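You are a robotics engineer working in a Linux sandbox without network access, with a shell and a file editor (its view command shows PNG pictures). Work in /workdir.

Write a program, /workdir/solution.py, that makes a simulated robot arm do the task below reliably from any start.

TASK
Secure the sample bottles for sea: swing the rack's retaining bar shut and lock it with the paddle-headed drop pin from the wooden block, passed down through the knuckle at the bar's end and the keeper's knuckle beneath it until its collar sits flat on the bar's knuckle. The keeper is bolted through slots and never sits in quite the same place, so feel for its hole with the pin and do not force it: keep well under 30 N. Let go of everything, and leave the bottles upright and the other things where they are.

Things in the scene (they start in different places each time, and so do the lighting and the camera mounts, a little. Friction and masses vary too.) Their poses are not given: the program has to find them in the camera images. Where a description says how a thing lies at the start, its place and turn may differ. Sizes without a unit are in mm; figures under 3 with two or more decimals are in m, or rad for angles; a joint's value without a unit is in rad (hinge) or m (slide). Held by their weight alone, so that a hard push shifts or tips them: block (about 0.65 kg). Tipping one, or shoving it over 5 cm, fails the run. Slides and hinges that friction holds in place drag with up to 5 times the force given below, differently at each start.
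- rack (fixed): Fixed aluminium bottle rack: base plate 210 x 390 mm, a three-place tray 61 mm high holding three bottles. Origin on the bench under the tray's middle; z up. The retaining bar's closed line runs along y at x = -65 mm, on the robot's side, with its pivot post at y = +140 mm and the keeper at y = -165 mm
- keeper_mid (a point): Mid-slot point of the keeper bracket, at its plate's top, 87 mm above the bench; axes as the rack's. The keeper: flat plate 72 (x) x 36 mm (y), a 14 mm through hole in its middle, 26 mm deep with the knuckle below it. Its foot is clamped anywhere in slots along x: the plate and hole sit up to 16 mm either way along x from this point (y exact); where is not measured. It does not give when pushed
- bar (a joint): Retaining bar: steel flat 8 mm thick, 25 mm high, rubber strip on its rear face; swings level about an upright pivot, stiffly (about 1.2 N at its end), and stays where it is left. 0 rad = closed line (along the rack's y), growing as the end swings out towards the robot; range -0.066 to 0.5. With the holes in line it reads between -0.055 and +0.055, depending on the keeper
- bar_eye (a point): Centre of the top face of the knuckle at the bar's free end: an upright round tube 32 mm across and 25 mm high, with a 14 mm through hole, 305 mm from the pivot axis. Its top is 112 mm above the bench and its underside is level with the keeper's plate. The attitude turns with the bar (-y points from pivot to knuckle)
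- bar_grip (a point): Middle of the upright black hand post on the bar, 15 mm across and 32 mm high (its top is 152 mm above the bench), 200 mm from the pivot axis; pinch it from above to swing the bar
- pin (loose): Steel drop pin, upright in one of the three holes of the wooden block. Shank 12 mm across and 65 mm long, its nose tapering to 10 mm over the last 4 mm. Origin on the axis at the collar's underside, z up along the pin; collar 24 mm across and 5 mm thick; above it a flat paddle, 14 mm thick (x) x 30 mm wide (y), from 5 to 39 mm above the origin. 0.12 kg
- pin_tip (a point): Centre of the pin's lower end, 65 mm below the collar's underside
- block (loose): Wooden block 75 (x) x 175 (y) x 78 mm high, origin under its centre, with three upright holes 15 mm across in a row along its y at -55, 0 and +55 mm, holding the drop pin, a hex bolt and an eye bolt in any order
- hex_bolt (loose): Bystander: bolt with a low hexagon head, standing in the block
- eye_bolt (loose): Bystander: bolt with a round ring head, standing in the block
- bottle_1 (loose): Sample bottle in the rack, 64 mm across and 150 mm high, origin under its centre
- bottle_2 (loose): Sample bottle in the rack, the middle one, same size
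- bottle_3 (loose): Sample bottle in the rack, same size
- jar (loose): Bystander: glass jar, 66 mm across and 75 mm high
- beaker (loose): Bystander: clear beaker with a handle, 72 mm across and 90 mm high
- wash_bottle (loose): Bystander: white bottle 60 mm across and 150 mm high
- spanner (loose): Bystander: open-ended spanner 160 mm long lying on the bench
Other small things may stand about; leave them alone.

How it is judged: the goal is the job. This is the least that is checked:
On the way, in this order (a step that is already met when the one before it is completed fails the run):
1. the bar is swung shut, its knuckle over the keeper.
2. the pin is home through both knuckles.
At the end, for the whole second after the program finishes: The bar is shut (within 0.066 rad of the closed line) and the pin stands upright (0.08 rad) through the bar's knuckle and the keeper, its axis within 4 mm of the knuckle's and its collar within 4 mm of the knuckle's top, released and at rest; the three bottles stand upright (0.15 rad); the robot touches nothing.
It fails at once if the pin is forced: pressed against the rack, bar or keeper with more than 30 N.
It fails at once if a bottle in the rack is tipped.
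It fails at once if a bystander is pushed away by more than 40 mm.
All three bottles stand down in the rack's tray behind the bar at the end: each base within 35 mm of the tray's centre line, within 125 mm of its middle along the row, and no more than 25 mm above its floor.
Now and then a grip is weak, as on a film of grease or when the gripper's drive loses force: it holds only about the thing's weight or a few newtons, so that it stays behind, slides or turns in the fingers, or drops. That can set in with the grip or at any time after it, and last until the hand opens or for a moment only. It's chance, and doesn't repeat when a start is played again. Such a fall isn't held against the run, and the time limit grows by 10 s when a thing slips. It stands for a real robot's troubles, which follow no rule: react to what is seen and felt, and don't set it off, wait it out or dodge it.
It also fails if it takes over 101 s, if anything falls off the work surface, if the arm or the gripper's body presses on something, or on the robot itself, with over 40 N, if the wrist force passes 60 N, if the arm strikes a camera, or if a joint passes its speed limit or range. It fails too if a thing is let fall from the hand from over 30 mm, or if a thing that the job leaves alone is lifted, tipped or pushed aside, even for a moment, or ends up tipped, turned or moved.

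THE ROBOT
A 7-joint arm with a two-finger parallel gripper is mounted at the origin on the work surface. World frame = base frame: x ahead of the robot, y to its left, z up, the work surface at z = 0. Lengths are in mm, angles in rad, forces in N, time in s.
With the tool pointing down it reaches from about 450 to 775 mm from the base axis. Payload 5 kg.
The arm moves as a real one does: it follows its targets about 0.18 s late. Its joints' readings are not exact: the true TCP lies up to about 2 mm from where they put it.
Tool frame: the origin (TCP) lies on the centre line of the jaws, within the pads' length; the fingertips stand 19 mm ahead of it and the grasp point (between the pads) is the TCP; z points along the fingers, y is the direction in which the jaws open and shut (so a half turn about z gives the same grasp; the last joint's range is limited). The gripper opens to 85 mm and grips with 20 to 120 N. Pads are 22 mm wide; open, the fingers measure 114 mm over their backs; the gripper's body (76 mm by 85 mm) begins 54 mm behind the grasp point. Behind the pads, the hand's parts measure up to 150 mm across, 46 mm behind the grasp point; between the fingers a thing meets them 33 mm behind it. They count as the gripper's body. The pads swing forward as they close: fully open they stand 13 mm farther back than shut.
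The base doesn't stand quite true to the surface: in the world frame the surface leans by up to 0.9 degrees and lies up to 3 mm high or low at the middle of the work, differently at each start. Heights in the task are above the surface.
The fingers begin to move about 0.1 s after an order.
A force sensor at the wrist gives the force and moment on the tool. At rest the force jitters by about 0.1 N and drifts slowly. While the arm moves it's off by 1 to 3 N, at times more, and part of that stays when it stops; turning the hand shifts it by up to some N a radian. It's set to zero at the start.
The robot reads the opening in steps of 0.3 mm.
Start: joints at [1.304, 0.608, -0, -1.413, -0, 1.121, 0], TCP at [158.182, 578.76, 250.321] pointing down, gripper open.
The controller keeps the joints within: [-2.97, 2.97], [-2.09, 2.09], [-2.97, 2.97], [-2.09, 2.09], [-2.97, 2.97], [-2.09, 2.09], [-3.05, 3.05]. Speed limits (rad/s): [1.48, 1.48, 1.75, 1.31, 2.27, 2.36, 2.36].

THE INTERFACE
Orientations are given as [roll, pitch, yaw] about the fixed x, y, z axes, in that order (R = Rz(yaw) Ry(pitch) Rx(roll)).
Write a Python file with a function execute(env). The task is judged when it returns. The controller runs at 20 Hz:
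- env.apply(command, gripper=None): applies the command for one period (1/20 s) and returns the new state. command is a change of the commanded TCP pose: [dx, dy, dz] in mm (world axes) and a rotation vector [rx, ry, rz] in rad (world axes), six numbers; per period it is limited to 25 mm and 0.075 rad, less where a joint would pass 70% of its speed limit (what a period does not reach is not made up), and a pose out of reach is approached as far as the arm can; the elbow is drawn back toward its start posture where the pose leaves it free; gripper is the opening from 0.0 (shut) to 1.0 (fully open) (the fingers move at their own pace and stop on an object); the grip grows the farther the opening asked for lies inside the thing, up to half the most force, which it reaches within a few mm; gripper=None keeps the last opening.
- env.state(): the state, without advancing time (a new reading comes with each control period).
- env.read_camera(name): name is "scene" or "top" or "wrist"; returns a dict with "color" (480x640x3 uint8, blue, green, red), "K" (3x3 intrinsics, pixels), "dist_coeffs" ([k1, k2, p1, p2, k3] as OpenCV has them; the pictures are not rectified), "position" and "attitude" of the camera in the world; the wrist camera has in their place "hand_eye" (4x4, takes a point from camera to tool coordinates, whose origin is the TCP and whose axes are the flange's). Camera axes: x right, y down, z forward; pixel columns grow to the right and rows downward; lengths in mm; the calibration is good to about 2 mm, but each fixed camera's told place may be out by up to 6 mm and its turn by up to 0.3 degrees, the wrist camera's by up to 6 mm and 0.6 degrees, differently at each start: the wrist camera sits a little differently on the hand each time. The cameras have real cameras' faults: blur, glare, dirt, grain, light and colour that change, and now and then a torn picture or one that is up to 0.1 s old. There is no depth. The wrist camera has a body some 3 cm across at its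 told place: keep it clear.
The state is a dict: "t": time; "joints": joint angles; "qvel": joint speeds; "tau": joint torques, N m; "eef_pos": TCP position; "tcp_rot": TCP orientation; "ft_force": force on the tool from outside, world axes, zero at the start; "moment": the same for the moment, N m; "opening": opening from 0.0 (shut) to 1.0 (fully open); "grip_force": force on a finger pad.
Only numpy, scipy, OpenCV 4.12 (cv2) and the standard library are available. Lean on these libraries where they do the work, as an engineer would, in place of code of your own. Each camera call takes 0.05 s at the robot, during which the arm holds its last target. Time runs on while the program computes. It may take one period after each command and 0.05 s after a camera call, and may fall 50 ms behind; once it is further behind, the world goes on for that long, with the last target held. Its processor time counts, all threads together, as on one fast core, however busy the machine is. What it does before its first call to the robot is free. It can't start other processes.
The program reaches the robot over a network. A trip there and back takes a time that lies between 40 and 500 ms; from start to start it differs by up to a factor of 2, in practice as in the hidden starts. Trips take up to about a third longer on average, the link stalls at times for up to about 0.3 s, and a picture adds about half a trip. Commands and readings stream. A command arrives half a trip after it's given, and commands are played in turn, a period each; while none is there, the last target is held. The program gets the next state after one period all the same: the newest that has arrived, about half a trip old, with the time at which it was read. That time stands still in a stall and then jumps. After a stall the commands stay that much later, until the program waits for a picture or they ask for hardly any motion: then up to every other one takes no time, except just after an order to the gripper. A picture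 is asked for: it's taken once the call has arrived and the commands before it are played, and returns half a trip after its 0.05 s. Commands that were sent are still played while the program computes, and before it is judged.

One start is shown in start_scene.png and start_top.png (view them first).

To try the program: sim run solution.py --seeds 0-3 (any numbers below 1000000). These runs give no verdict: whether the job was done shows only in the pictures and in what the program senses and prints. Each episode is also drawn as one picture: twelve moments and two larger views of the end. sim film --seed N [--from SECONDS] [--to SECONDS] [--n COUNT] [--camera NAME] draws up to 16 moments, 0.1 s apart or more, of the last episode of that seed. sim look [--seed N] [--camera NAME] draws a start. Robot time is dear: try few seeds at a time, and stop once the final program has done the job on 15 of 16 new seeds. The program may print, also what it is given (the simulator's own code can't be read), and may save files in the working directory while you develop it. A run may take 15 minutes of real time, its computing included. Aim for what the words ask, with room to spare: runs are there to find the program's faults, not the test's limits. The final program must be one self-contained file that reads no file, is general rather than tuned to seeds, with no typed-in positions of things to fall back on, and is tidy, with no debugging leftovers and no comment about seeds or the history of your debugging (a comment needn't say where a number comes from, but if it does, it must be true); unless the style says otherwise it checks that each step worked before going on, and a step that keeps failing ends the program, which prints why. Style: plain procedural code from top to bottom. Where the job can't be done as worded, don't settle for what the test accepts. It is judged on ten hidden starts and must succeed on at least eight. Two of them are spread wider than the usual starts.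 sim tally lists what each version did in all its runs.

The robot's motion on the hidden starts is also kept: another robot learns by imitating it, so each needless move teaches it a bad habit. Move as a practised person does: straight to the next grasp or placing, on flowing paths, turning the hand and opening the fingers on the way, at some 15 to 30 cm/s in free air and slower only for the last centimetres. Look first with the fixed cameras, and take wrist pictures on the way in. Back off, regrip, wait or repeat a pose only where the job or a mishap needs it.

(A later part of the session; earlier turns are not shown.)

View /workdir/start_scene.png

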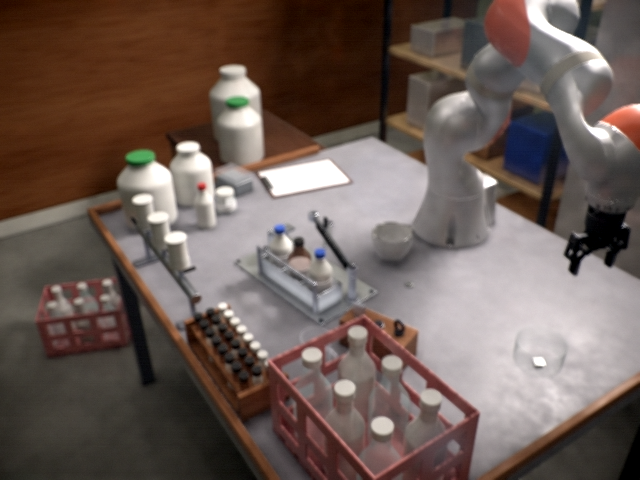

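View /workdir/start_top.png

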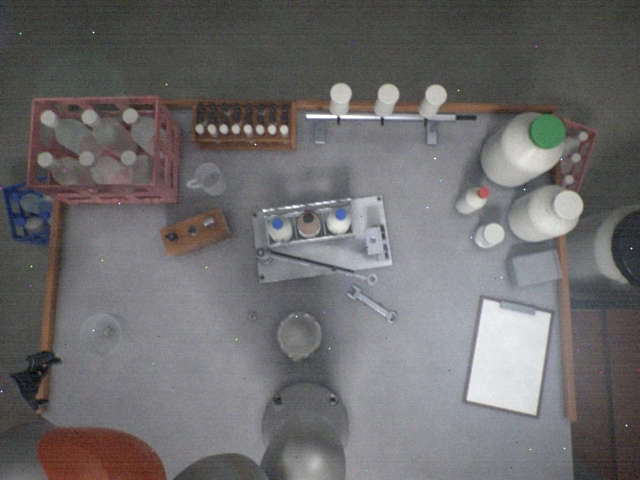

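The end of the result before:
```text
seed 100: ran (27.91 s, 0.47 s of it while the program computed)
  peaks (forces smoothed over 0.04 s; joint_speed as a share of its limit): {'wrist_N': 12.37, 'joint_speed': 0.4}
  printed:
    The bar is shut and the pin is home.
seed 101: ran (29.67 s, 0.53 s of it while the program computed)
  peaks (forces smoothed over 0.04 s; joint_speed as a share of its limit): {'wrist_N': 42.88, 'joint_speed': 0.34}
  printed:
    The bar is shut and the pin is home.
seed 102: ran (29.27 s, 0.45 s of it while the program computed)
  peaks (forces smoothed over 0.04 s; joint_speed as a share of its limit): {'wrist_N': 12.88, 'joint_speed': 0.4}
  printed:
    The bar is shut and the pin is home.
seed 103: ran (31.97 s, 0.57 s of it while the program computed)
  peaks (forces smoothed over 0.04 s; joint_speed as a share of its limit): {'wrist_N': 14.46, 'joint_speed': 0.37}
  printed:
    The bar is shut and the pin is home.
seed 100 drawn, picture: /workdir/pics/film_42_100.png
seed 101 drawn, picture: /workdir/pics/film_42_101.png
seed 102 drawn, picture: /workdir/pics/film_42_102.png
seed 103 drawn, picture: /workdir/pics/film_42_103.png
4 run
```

```bash
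cd /workdir && sim run dev/t.py --seeds 101; cat dev/lg.py
```

View /workdir/pics/film_42_101.png

```text
seed 101: ran (29.94 s, 0.64 s of it while the program computed)
  peaks (forces smoothed over 0.04 s; joint_speed as a share of its limit): {'wrist_N': 11.28, 'joint_speed': 0.34}
  printed:
      0.4 measure_mount [  85.459  -10.22  -121.224   -0.328   -0.001    1.563]
      5.8 measure_open_rack [676.691 -75.42   -2.356   0.036  -0.002  -0.012   0.272  -5.035] 0.673
      6.9 pinch True
      9.2 measure_shut_rack [676.712 -75.754  -2.387   0.035  -0.002  -0.012   0.017  -5.33 ] 0.786
     13.4 measure_block [490.384 177.118  -3.195  -0.657  -0.001  -0.013] 0.857
     13.5 measure_standing_pin [522.872 221.028  75.163   0.005  -0.012  -0.493] 0.795
     14.6 pinch True
     20.0 measure_held_pin [-0.486 -0.018 31.844  3.134 -0.     1.571] 0.583
     20.0 measure_shut_rack [677.036 -74.6    -2.45    0.035  -0.002  -0.013   0.015  -5.479] 0.887
     20.0 let_down None
     28.5 measure_shut_rack [676.966 -74.362  -2.491   0.035  -0.003  -0.012   0.018  -5.592] 0.722
     28.5 measure_standing_pin [ 611.05  -241.517  109.229    0.004    0.012   -3.093] 0.634
    The bar is shut and the pin is home.
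    rec 33
seed 101 drawn, picture: /workdir/pics/film_43_101.png
1 run
import sys,pickle,numpy as np
np.set_printoptions(suppress=True,precision=2,linewidth=200,floatmode='fixed')
S,L,N=pickle.load(open(f'data/r_{int(sys.argv[1]):03d}.pkl','rb'))
a,b=float(sys.argv[2]),float(sys.argv[3]);n=int(sys.argv[4]) if len(sys.argv)>4 else 1
p=L[0][2]['eef_pos'].copy()
for i,(c,g,s) in enumerate(L):
    p=p+c[:3]
    if a<=s['t']<=b and i%n==0: print(f"{s['t']:.2f}",p,s['eef_pos'],s['ft_force'],s['moment'],g if g is None else round(g*85),round(s['opening']*85,1),round(s['grip_force'],1))
```

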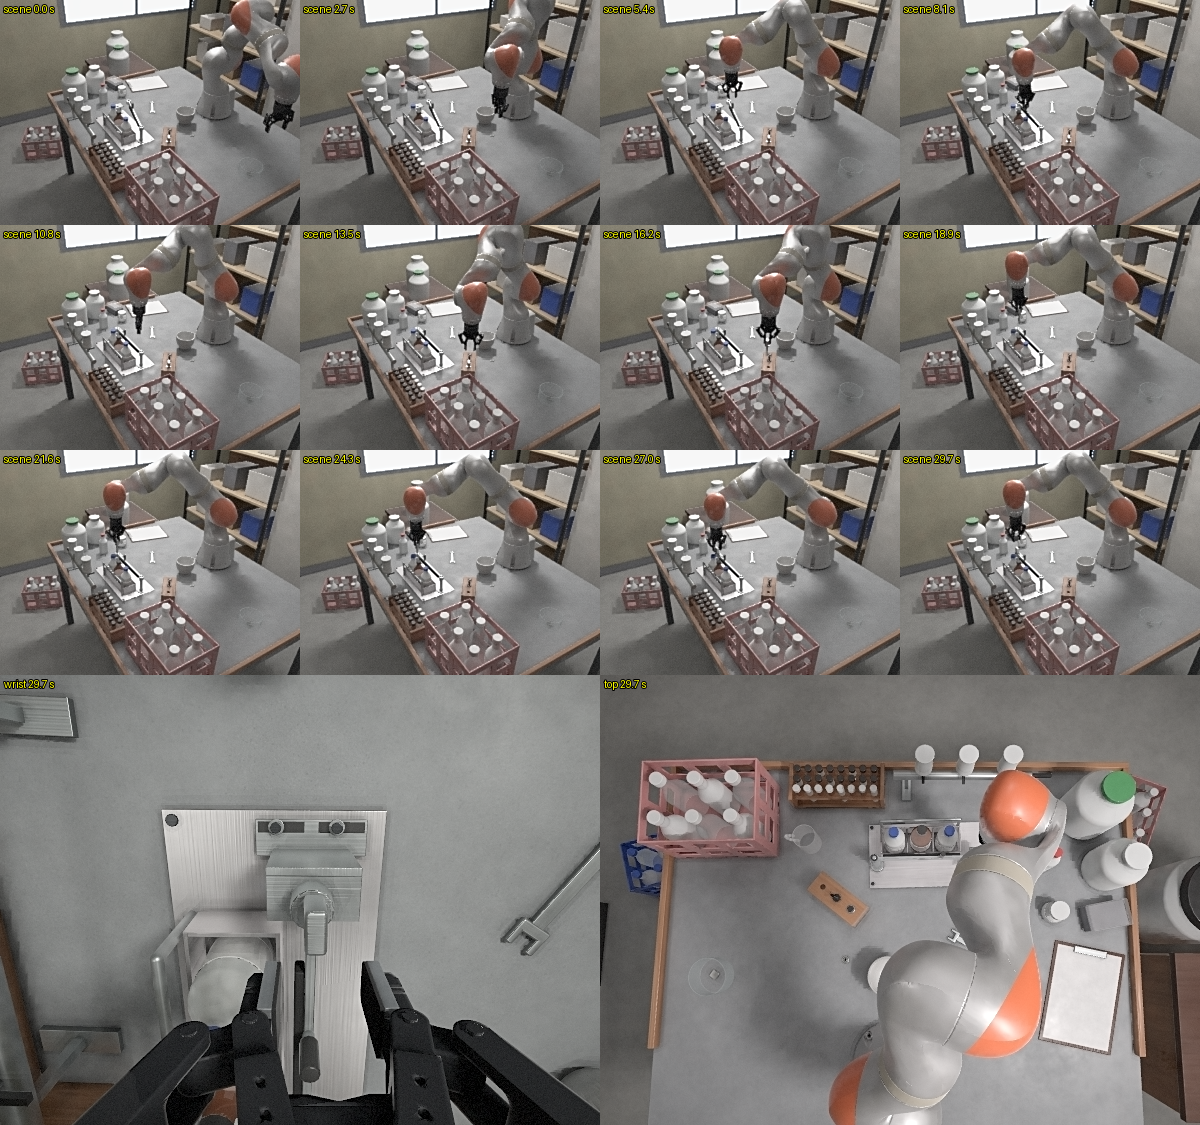

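```bash
cd /workdir && python3 - <<'E'
import sys,pickle,numpy as np
np.set_printoptions(suppress=True,precision=2,linewidth=200)
for k in list(range(29))+[33]:
    S,L,N=pickle.load(open(f'data/r_{k:03d}.pkl','rb'))
    p=[n for n in N if n[0]=='pinch'];h=[n for n in N if n[0]=='measure_held_pin']
    g=None;rows=[]
    for c,gg,s in L:
        g=gg if gg is not None else g
        rows.append((s['t'],-1 if g is None else g*85,s['opening']*85,s['grip_force']))
    R=np.array(rows);t0=p[1][1]+1.5 if len(p)>1 else 0
    m=(R[:,0]>t0)&(R[:,1]==0)
    print(k,[round(float(x[5][0][2,3]),1) for x in h],'gf',R[m,3].min().round(1) if m.any() else None,R[m,3].max().round(1) if m.any() else None,'gap',np.unique(R[m,2].round(1))[:6], 'orders',np.unique(R[:,1].round(1))[:12])
E
python3 dev/lg.py 33 19.9 28 2
```

```text
0 [] gf 58.4 61.0 gap [13.1] orders [ 0. 32. 38.]
1 [29.8] gf 58.4 61.7 gap [13.1] orders [ 0.  10.  11.  11.5 12.  12.5 13.  13.3 13.6 14.  14.4 32. ]
2 [34.4] gf 59.3 59.3 gap [12.9] orders [ 0.  13.3 13.5 13.8 14.  24.  34. ]
3 [41.4] gf 58.2 58.4 gap [12.9] orders [ 0.  13.5 13.8 14.  24.  34. ]
4 [34.0] gf 59.3 59.4 gap [12.9] orders [ 0.  13.3 13.5 13.8 14.  24.  34. ]
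5 [33.4] gf 59.8 59.8 gap [13.1] orders [ 0.  13.3 13.5 13.8 14.  24.  34. ]
6 [] gf 0.0 60.6 gap [13.4 15.3 24.1 31.3 35.9] orders [ 0. 24. 36.]
7 [29.0] gf 58.5 60.8 gap [13.1] orders [ 0. 24. 36.]
8 [29.0] gf 59.0 61.4 gap [13.1] orders [ 0. 24. 36.]
9 [31.6] gf 59.6 61.0 gap [12.9] orders [ 0. 24. 36.]
10 [31.3] gf 58.7 59.9 gap [12.9] orders [ 0. 24. 36.]
11 [31.3] gf 59.0 59.9 gap [13.1] orders [ 0. 24. 36.]
12 [31.3] gf 59.0 60.2 gap [12.9] orders [ 0. 24. 36.]
13 [31.3] gf 58.8 59.8 gap [13.1] orders [ 0. 24. 36.]
14 [31.3] gf 59.2 60.6 gap [13.1] orders [ 0. 24. 36.]
15 [31.3] gf 59.5 60.3 gap [13.1] orders [ 0. 24. 36.]
16 [31.3] gf 59.2 60.7 gap [13.1] orders [ 0. 24. 36.]
17 [31.3] gf 58.8 60.0 gap [13.1] orders [ 0. 24. 36.]
18 [] gf 0.0 59.0 gap [ 3.7 12.3 13.1 16.6 16.9] orders [ 0. 17. 24. 36. 85.]
19 [] gf 59.2 59.2 gap [13.1] orders [ 0. 17. 24. 36. 85.]
20 [] gf 0.0 59.5 gap [ 9.9 13.1 16.3 16.9] orders [ 0. 17. 24. 36. 85.]
21 [] gf 0.0 59.1 gap [ 9.9 12.9 13.1 13.4 13.9 16.3] orders [ 0. 17. 24. 36. 85.]
22 [] gf 0.0 58.8 gap [ 9.9 13.1 16.3 16.9] orders [ 0. 17. 24. 36. 85.]
23 [] gf 0.0 58.4 gap [12.9 13.7 16.9] orders [ 0. 17. 24. 36. 85.]
24 [30.9] gf 0.0 59.9 gap [13.1 14.2 21.4 28.9 35.3 35.9] orders [ 0. 15. 24. 36.]
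25 [46.9] gf 64.7 64.8 gap [12.] orders [ 0. 24. 36.]
26 [31.0] gf 59.3 61.0 gap [13.1] orders [ 0. 24. 36.]
27 [31.0] gf 0.0 60.6 gap [13.1 15.3 22.8 30.  35.9] orders [ 0. 24. 36.]
28 [37.1] gf 0.0 65.2 gap [ 0.   0.3  5.1 11.2 12.6 13.1] orders [ 0. 16. 24. 36.]
33 [31.8] gf 58.8 58.9 gap [12.9] orders [ 0. 24. 36.]
20.08 [ 609.48 -243.13  236.02] [ 609.40 -243.19  236.35] [ 0.36 -0.54 -1.78] [0.02 0.01 0.02] None 12.9 58.8
20.18 [ 609.59 -242.91  234.02] [ 609.43 -243.15  236.34] [ 0.07 -0.60 -1.65] [0.02 0.00 0.01] None 12.9 58.8
20.28 [ 609.80 -242.53  230.42] [ 609.46 -243.11  235.94] [-0.27 -0.79 -1.34] [0.01 0.01 0.01] None 12.9 58.8
20.38 [ 610.09 -242.01  225.23] [ 609.55 -242.97  234.51] [-0.04 -0.42 -1.14] [ 0.01  0.01 -0.00] None 12.9 58.8
20.48 [ 610.34 -241.65  218.53] [ 609.70 -242.70  231.69] [ 0.65 -0.26 -1.63] [0.01 0.02 0.03] None 12.9 58.8
20.58 [ 610.40 -241.66  213.51] [ 609.95 -242.28  227.39] [ 0.25  0.45 -1.64] [0.03 0.01 0.01] None 12.9 58.8
20.68 [ 610.44 -241.67  210.69] [ 610.17 -241.90  222.07] [ 0.17 -0.57 -1.27] [0.02 0.01 0.01] None 12.9 58.8
20.79 [ 610.46 -241.67  209.10] [ 610.27 -241.73  216.57] [ 0.22 -0.34 -1.85] [0.02 0.02 0.04] None 12.9 58.8
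20.89 [ 610.47 -241.68  208.20] [ 610.33 -241.68  212.87] [ 0.17 -0.82 -1.89] [0.03 0.02 0.03] None 12.9 58.8
20.99 [ 610.47 -241.68  207.70] [ 610.36 -241.66  210.47] [ 0.27 -1.05 -1.71] [0.03 0.01 0.02] None 12.9 58.8
21.09 [ 610.48 -241.68  207.42] [ 610.39 -241.66  209.00] [ 0.04 -1.11 -1.92] [0.04 0.01 0.01] None 12.9 58.8
21.18 [ 610.48 -241.68  207.18] [ 610.41 -241.66  208.20] [-0.06 -0.63 -1.62] [0.02 0.01 0.01] None 12.9 58.8
21.28 [ 610.48 -241.68  206.95] [ 610.42 -241.66  207.66] [ 0.28 -0.61 -1.47] [0.02 0.02 0.03] None 12.9 58.8
21.39 [ 610.49 -241.68  206.79] [ 610.43 -241.66  207.29] [ 0.18 -0.84 -1.62] [0.02 0.02 0.01] None 12.9 58.8
21.49 [ 610.49 -241.68  206.56] [ 610.43 -241.66  207.03] [ 0.30 -0.87 -1.39] [0.02 0.03 0.02] None 12.9 58.8
21.57 [ 610.49 -241.68  206.32] [ 610.44 -241.65  206.85] [ 0.02 -1.03 -1.55] [0.03 0.02 0.01] None 12.9 58.8
21.69 [ 610.49 -241.68  206.08] [ 610.44 -241.66  206.60] [ 0.14 -0.71 -1.26] [0.03 0.02 0.01] None 12.9 58.8
21.78 [ 610.50 -241.68  205.85] [ 610.44 -241.66  206.39] [-0.01 -0.82 -1.39] [0.03 0.01 0.01] None 12.9 58.8
21.88 [ 610.50 -241.68  205.62] [ 610.45 -241.67  206.16] [ 0.03 -0.77 -1.15] [0.02 0.01 0.01] None 12.9 58.8
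21.98 [ 610.50 -241.68  205.39] [ 610.45 -241.66  205.93] [-0.13 -1.01 -1.47] [0.02 0.01 0.00] None 12.9 58.8
22.09 [ 610.51 -241.68  205.16] [ 610.45 -241.66  205.67] [-0.01 -0.91 -1.04] [0.01 0.02 0.02] None 12.9 58.8
22.19 [ 610.51 -241.68  204.92] [ 610.45 -241.66  205.44] [ 0.23 -0.79 -1.31] [0.02 0.01 0.03] None 12.9 58.8
22.29 [ 610.51 -241.68  204.69] [ 610.46 -241.66  205.21] [ 0.16 -0.75 -1.22] [0.02 0.01 0.02] None 12.9 58.8
22.38 [ 610.51 -241.68  204.46] [ 610.46 -241.67  204.99] [ 0.24 -1.08 -1.22] [0.02 0.02 0.02] None 12.9 58.8
22.49 [ 610.52 -241.68  204.23] [ 610.47 -241.67  204.74] [ 0.40 -0.83 -0.99] [0.01 0.02 0.02] None 12.9 58.8
22.58 [ 610.52 -241.68  203.99] [ 610.47 -241.67  204.53] [ 0.49 -0.72 -1.26] [0.02 0.03 0.02] None 12.9 58.8
22.68 [ 610.52 -241.68  203.76] [ 610.47 -241.67  204.30] [ 0.37 -0.55 -1.07] [0.01 0.02 0.01] None 12.9 58.8
22.78 [ 610.54 -241.69  202.33] [ 610.47 -241.66  204.07] [ 0.43 -0.87 -1.15] [0.02 0.03 0.02] None 12.9 58.8
22.89 [ 610.55 -241.70  199.29] [ 610.49 -241.67  203.71] [ 0.49 -0.92 -0.90] [0.02 0.03 0.02] None 12.9 58.8
22.98 [ 610.40 -241.72  195.79] [ 610.51 -241.68  202.76] [ 0.60 -0.93 -0.60] [0.02 0.02 0.02] None 12.9 58.8
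23.09 [ 610.25 -241.74  192.29] [ 610.50 -241.69  200.39] [ 0.31 -1.48 -1.57] [0.03 0.02 0.02] None 12.9 58.8
23.18 [ 610.11 -241.76  188.78] [ 610.43 -241.70  197.65] [-0.51 -0.95 -1.69] [0.05 0.00 0.01] None 12.9 58.8
23.28 [ 609.99 -241.78  185.83] [ 610.30 -241.72  194.35] [ 0.23 -0.37 -1.81] [0.03 0.03 0.02] None 12.9 58.8
23.39 [ 609.96 -241.79  184.18] [ 610.17 -241.76  190.68] [ 0.43 -1.49 -1.07] [-0.06 -0.07  0.01] None 12.9 58.8
23.48 [ 609.97 -241.79  183.24] [ 610.08 -241.80  187.89] [ 0.83 -1.12 -1.48] [-0.16 -0.17  0.03] None 12.9 58.9
23.59 [ 609.98 -241.79  182.72] [ 610.04 -241.82  185.50] [ 1.41 -1.86 -1.33] [-0.14 -0.28  0.04] None 12.9 58.9
23.68 [ 609.98 -241.79  182.43] [ 610.04 -241.84  184.19] [ 1.59 -1.43 -1.29] [-0.16 -0.30  0.03] None 12.9 58.9
23.78 [ 609.98 -241.79  182.19] [ 610.04 -241.84  183.28] [ 1.02 -1.11 -1.19] [-0.16 -0.32  0.01] None 12.9 58.9
23.88 [ 609.99 -241.79  181.95] [ 610.05 -241.84  182.75] [ 1.25 -1.65 -1.08] [-0.14 -0.32  0.02] None 12.9 58.9
23.99 [ 609.99 -241.79  181.87] [ 610.05 -241.84  182.37] [ 1.19 -1.39 -1.25] [-0.15 -0.32  0.02] None 12.9 58.9
24.09 [ 609.99 -241.80  181.63] [ 610.06 -241.84  182.11] [ 1.19 -1.62 -1.07] [-0.15 -0.31  0.02] None 12.9 58.9
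24.19 [ 609.99 -241.80  181.40] [ 610.06 -241.84  181.93] [ 1.38 -1.56 -0.91] [-0.15 -0.30  0.02] None 12.9 58.9
24.29 [ 610.00 -241.80  181.18] [ 610.06 -241.84  181.73] [ 1.48 -1.35 -1.11] [-0.14 -0.30  0.02] None 12.9 58.9
24.38 [ 610.00 -241.80  180.97] [ 610.06 -241.84  181.53] [ 1.36 -1.50 -1.10] [-0.15 -0.31  0.03] None 12.9 58.9
24.49 [ 610.00 -241.80  180.77] [ 610.07 -241.84  181.29] [ 1.49 -1.22 -0.84] [-0.16 -0.30  0.02] None 12.9 58.9
24.59 [ 610.00 -241.80  180.53] [ 610.07 -241.84  181.08] [ 1.50 -1.52 -0.92] [-0.16 -0.31  0.03] None 12.9 58.9
24.69 [ 610.01 -241.80  180.34] [ 610.07 -241.84  180.86] [ 1.72 -1.47 -0.92] [-0.15 -0.31  0.03] None 12.9 58.9
24.78 [ 610.01 -241.80  180.13] [ 610.08 -241.84  180.67] [ 1.77 -1.43 -1.41] [-0.15 -0.31  0.02] None 12.9 58.9
24.89 [ 610.01 -241.80  179.91] [ 610.08 -241.84  180.44] [ 1.80 -1.36 -1.22] [-0.15 -0.31  0.03] None 12.9 58.9
24.98 [ 610.01 -241.80  179.70] [ 610.08 -241.85  180.25] [ 1.30 -1.28 -1.06] [-0.16 -0.31  0.02] None 12.9 58.9
25.09 [ 610.02 -241.80  179.47] [ 610.09 -241.84  180.02] [ 1.41 -1.34 -0.79] [-0.15 -0.31  0.02] None 12.9 58.9
25.19 [ 610.02 -241.80  179.26] [ 610.09 -241.84  179.81] [ 1.35 -1.25 -1.25] [-0.14 -0.31  0.01] None 12.9 58.9
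25.29 [ 610.02 -241.80  179.06] [ 610.09 -241.84  179.59] [ 1.29 -1.52 -1.20] [-0.15 -0.31  0.02] None 12.9 58.9
25.38 [ 610.02 -241.80  178.84] [ 610.09 -241.84  179.39] [ 1.44 -1.71 -1.08] [-0.14 -0.31  0.02] None 12.9 58.9
25.49 [ 610.03 -241.80  178.22] [ 610.10 -241.85  179.17] [ 1.51 -1.39 -1.16] [-0.15 -0.31  0.03] None 12.9 58.9
25.58 [ 610.06 -241.81  175.98] [ 610.10 -241.84  178.96] [ 1.68 -1.56 -1.07] [-0.13 -0.30  0.03] None 12.9 58.9
25.69 [ 610.10 -241.81  172.51] [ 610.11 -241.85  178.33] [ 1.19 -1.69 -1.08] [-0.14 -0.26  0.02] None 12.9 58.9
25.78 [ 610.15 -241.82  169.01] [ 610.13 -241.86  176.86] [ 0.81 -2.00 -0.88] [-0.14 -0.23  0.03] None 12.9 58.9
25.88 [ 610.19 -241.83  165.51] [ 610.17 -241.87  174.24] [ 1.00 -1.52 -0.66] [-0.16 -0.26  0.02] None 12.9 58.9
25.99 [ 610.24 -241.84  162.01] [ 610.20 -241.88  170.79] [ 1.73 -1.45 -1.70] [-0.19 -0.27  0.02] None 12.9 58.9
26.09 [ 610.28 -241.84  158.51] [ 610.24 -241.90  167.41] [ 1.25 -2.00 -1.65] [-0.19 -0.27  0.02] None 12.9 58.9
26.19 [ 610.32 -241.85  155.01] [ 610.29 -241.91  163.95] [ 1.61 -2.30 -1.49] [-0.21 -0.27  0.02] None 12.9 58.9
26.28 [ 610.37 -241.86  151.52] [ 610.33 -241.92  160.76] [ 1.14 -1.91 -1.79] [-0.22 -0.27  0.02] None 12.9 58.9
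26.38 [ 610.41 -241.87  148.09] [ 610.37 -241.94  157.26] [ 1.73 -1.75 -1.11] [-0.24 -0.27  0.03] None 12.9 58.9
26.49 [ 610.44 -241.87  145.88] [ 610.43 -241.94  153.48] [ 1.90 -1.99 -1.08] [-0.26 -0.28  0.03] None 12.9 58.9
26.59 [ 610.45 -241.87  144.64] [ 610.46 -241.96  150.15] [ 1.40 -2.26 -1.35] [-0.28 -0.31  0.03] None 12.9 58.9
26.69 [ 610.46 -241.87  143.95] [ 610.50 -241.98  147.52] [ 1.86 -2.09 -1.53] [-0.30 -0.33  0.02] None 12.9 58.9
26.78 [ 610.47 -241.88  143.55] [ 610.52 -241.98  145.86] [ 1.90 -2.02 -0.76] [-0.31 -0.33  0.02] None 12.9 58.9
26.89 [ 610.47 -241.88  143.55] [ 610.54 -241.98  144.63] [ 1.71 -2.05 -0.96] [-0.32 -0.31  0.04] None 12.9 58.9
26.99 [ 610.47 -241.88  143.55] [ 610.54 -241.98  144.00] [ 1.75 -2.24 -0.77] [-0.32 -0.33  0.02] 36 12.9 58.9
27.09 [ 610.47 -241.88  143.55] [ 610.55 -241.98  143.72] [ 0.63 -0.70  0.62] [0.01 0.02 0.02] 36 14.5 0.0
27.19 [ 610.47 -241.87  145.08] [ 610.46 -241.87  143.60] [ 0.22 -0.77  0.26] [0.02 0.03 0.02] None 28.6 0.0
27.29 [ 610.46 -241.82  151.60] [ 610.43 -241.86  143.68] [ 0.36 -0.64 -0.19] [0.02 0.02 0.03] None 35.9 0.0
27.39 [ 610.44 -241.75  164.09] [ 610.41 -241.84  145.01] [ 0.55 -0.84 -1.01] [0.04 0.01 0.02] None 35.9 0.0
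27.49 [ 610.42 -241.64  180.11] [ 610.37 -241.79  149.78] [ 0.27 -0.42 -1.41] [0.05 0.01 0.02] None 35.9 0.0
27.58 [ 610.40 -241.56  194.16] [ 610.40 -241.75  158.35] [ 0.73  0.43 -0.98] [0.02 0.02 0.02] None 35.9 0.0
27.69 [ 610.39 -241.49  204.72] [ 610.52 -241.71  172.48] [ 0.15 -1.40  0.56] [0.02 0.02 0.02] None 35.9 0.0
27.78 [ 610.38 -241.44  211.77] [ 610.59 -241.67  184.97] [ 0.67 -0.82 -0.03] [0.02 0.02 0.02] None 35.9 0.0
27.89 [ 610.38 -241.42  215.32] [ 610.59 -241.61  197.67] [ 0.60 -1.21  1.06] [0.04 0.01 0.02] None 35.9 0.0
27.99 [ 610.38 -241.42  216.08] [ 610.54 -241.55  206.36] [ 0.90 -1.80  0.80] [0.02 0.02 0.03] None 35.9 0.0
```

```bash
cd /workdir && python3 - <<'E'
import sys,pickle,numpy as np
np.set_printoptions(suppress=True,precision=2,linewidth=200)
for k in list(range(29)):
    S,L,N=pickle.load(open(f'data/r_{k:03d}.pkl','rb'))
    g=None;prev=None;out=[];tg=0
    for c,gg,s in L:
        if gg is not None and gg!=g: tg=s['t']
        g=gg if gg is not None else g
        if prev is not None and g==0 and s['t']-tg>0.9 and (abs(s['grip_force']-prev['grip_force'])>2.5 or abs(s['opening']-prev['opening'])>0.004):
            out.append((round(s['t'],2),round(s['t']-tg,1),round(s['grip_force'],1),round(s['opening']*85,1)))
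        prev=s
    print(k,[(round(n[1],1),round(float(n[5][0][2,3]),1)) for n in N if n[0]=='measure_held_pin'],out[:14])
E
python3 dev/lg.py 1 0 100 1 | awk '$0!~/None/' | tail -120 | awk '{print $1,$(NF-2),$(NF-1),$NF}' | tr '\n' ';'; sim tally | tail -60
```

```text
0 [] []
1 [(17.4, 29.8)] []
2 [(18.6, 34.4)] []
3 [(18.7, 41.4)] []
4 [(20.7, 34.0)] []
5 [(21.1, 33.4)] []
6 [] []
7 [(18.8, 29.0)] []
8 [(21.1, 29.0)] []
9 [(21.8, 31.6)] []
10 [(18.9, 31.3)] []
11 [(18.8, 31.3)] []
12 [(21.3, 31.3)] []
13 [(19.7, 31.3)] []
14 [(18.1, 31.3)] []
15 [(17.4, 31.3)] []
16 [(19.8, 31.3)] []
17 [(19.0, 31.3)] []
18 [] []
19 [] []
20 [] []
21 [] [(19.14, 3.2, 44.7, 13.1), (19.2, 3.3, 33.7, 13.4)]
22 [] []
23 [] []
24 [(22.6, 30.9)] []
25 [(20.7, 46.9)] [(16.43, 1.1, 20.0, 13.4), (16.47, 1.1, 10.6, 13.7), (16.52, 1.2, 64.7, 12.0)]
26 [(17.3, 31.0)] []
27 [(22.8, 31.0)] [(15.24, 1.1, 0.0, 6.7)]
28 [(19.1, 37.1)] [(18.16, 3.9, 29.6, 13.4), (18.21, 4.0, 9.7, 13.7), (18.25, 4.0, 59.3, 12.6), (18.31, 4.1, 65.2, 12.6)]
11.35 32 32.1 0.0;11.40 32 32.1 0.0;13.25 0 32.1 0.0;13.30 0 32.1 0.0;13.35 0 32.1 0.0;13.40 0 32.1 0.0;13.45 0 28.4 0.0;13.50 0 21.2 0.0;13.55 0 13.9 3.6;13.60 0 13.1 59.0;13.65 0 13.1 59.0;13.70 0 13.1 59.0;31.21 10 13.1 58.9;31.26 10 13.1 58.4;31.31 10 13.1 58.4;31.35 10 13.1 58.4;31.41 10 13.1 58.4;31.46 10 13.1 58.4;31.50 10 13.1 58.4;31.56 10 13.1 58.4;31.61 10 13.1 58.4;31.65 10 13.1 58.4;31.71 11 13.1 58.4;31.76 11 13.1 58.4;31.81 11 13.1 58.4;31.86 11 13.1 58.4;31.91 11 13.1 58.4;31.96 11 13.1 58.4;32.01 11 13.1 58.4;32.06 11 13.1 58.4;32.11 11 13.1 58.4;32.16 11 13.1 58.4;32.21 12 13.1 58.4;32.26 12 13.1 58.4;32.31 12 13.1 58.4;32.36 12 13.1 58.4;32.41 12 13.1 58.4;32.46 12 13.1 58.4;32.51 12 13.1 58.4;32.56 12 13.1 58.4;32.61 12 13.1 58.4;32.66 12 13.1 58.4;32.71 12 13.1 58.4;32.76 12 13.1 58.4;32.81 12 13.1 58.4;32.86 12 13.1 58.4;32.91 12 13.1 58.4;32.96 12 13.1 58.4;33.01 12 13.1 58.4;33.06 12 13.1 58.4;33.11 12 13.1 58.4;33.16 12 13.1 58.4;33.21 12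 13.1 58.4;33.26 12 13.1 58.4;33.31 12 13.1 58.4;33.36 12 13.1 58.4;33.41 12 13.1 58.4;33.46 12 13.1 58.4;33.51 12 13.1 58.4;33.56 12 13.1 58.4;33.61 12 13.1 58.4;33.66 12 13.1 58.4;33.71 13 13.1 58.4;33.76 13 13.1 58.4;33.81 13 13.1 58.4;33.86 13 13.1 54.2;33.91 13 13.1 48.8;33.96 13 13.1 48.7;34.01 13 13.1 48.7;34.06 13 13.1 48.7;34.11 13 13.1 48.7;34.16 13 13.1 48.7;35.81 13 13.1 52.9;35.86 13 13.1 53.0;35.91 13 13.1 53.0;35.96 13 13.4 46.0;36.01 13 13.4 37.3;36.05 13 13.4 37.1;36.11 13 13.4 37.1;36.16 13 13.4 37.1;36.21 13 13.4 37.1;36.26 13 13.4 37.1;36.31 14 13.4 37.1;36.36 14 13.4 37.1;36.41 14 13.4 37.1;36.46 14 13.7 30.2;36.50 14 13.7 21.9;36.56 14 13.7 21.7;36.61 14 13.7 21.7;36.66 14 13.7 21.7;36.71 14 13.7 21.7;36.76 14 13.7 21.7;36.81 14 13.7 21.7;36.86 14 13.7 21.7;36.91 14 13.7 21.7;36.96 14 13.9 14.7;37.01 14 13.9 8.2;37.06 14 13.9 8.4;37.11 14 13.9 8.4;37.16 14 13.9 8.4;37.21 14 13.9 8.4;37.26 14 13.9 8.4;37.31 14 13.9 8.4;37.36 14 13.9 8.4;37.41 14 13.9 8.4;37.46 14 14.2 3.8;37.51 14 14.5 0.2;37.56 14 14.5 0.2;37.61 14 14.5 0.2;37.66 14 14.5 0.2;37.71 14 14.5 0.1;37.76 14 14.5 0.1;37.81 32 14.5 0.1;37.85 32 14.5 0.1;37.91 32 14.5 0.1;37.96 32 15.0 0.0;38.01 32 21.4 0.0;38.06 32 28.9 0.0;38.11 32 31.9 0.0;38.16 32 32.1 0.0;versions 1-1: 2 runs
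version 2, dev/p1.py: 1 runs, on seeds 0; peak wrist force 1 N, highest fall 0 mm, largest shift of a thing to be left alone 0 mm
version 3, dev/p2.py: 2 runs, on seeds 10-11; peak wrist force 3 N, highest fall 0 mm, largest shift of a thing to be left alone 0 mm
version 4, dev/t1.py: 1 runs, on seeds 2; peak wrist force 16 N, highest fall 13 mm, largest shift of a thing to be left alone 0 mm
version 5, dev/t1.py: 1 runs, on seeds 11; peak wrist force 40 N, highest fall 0 mm, largest shift of a thing to be left alone 0 mm
version 6, dev/t.py: 4 runs, on seeds 3-6; peak wrist force 62 N, highest fall 51 mm, largest shift of a thing to be left alone 0 mm
version 7, dev/t.py: 4 runs, on seeds 3-6; peak wrist force 16 N, highest fall 0 mm, largest shift of a thing to be left alone 0 mm
version 8, dev/t.py: 8 runs, on seeds 5,7-9,12-15; peak wrist force 13 N, highest fall 0 mm, largest shift of a thing to be left alone 0 mm
version 9, dev/t.py: 6 runs, on seeds 5,7-8,13-15; peak wrist force 13 N, highest fall 110 mm, largest shift of a thing to be left alone 0 mm
version 10, dev/t.py: 5 runs, on seeds 7-8,13-15; peak wrist force 14 N, highest fall 22 mm, largest shift of a thing to be left alone 0 mm
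version 11, dev/t.py: 4 runs, on seeds 7-8,14-15; peak wrist force 16 N, highest fall 119 mm, largest shift of a thing to be left alone 1 mm
version 12, solution.py as it stands: 4 runs, on seeds 100-103; peak wrist force 43 N, highest fall 0 mm, largest shift of a thing to be left alone 0 mm
version 13, dev/t.py: 1 runs, on seeds 101; peak wrist force 11 N, highest fall 0 mm, largest shift of a thing to be left alone 0 mm
```

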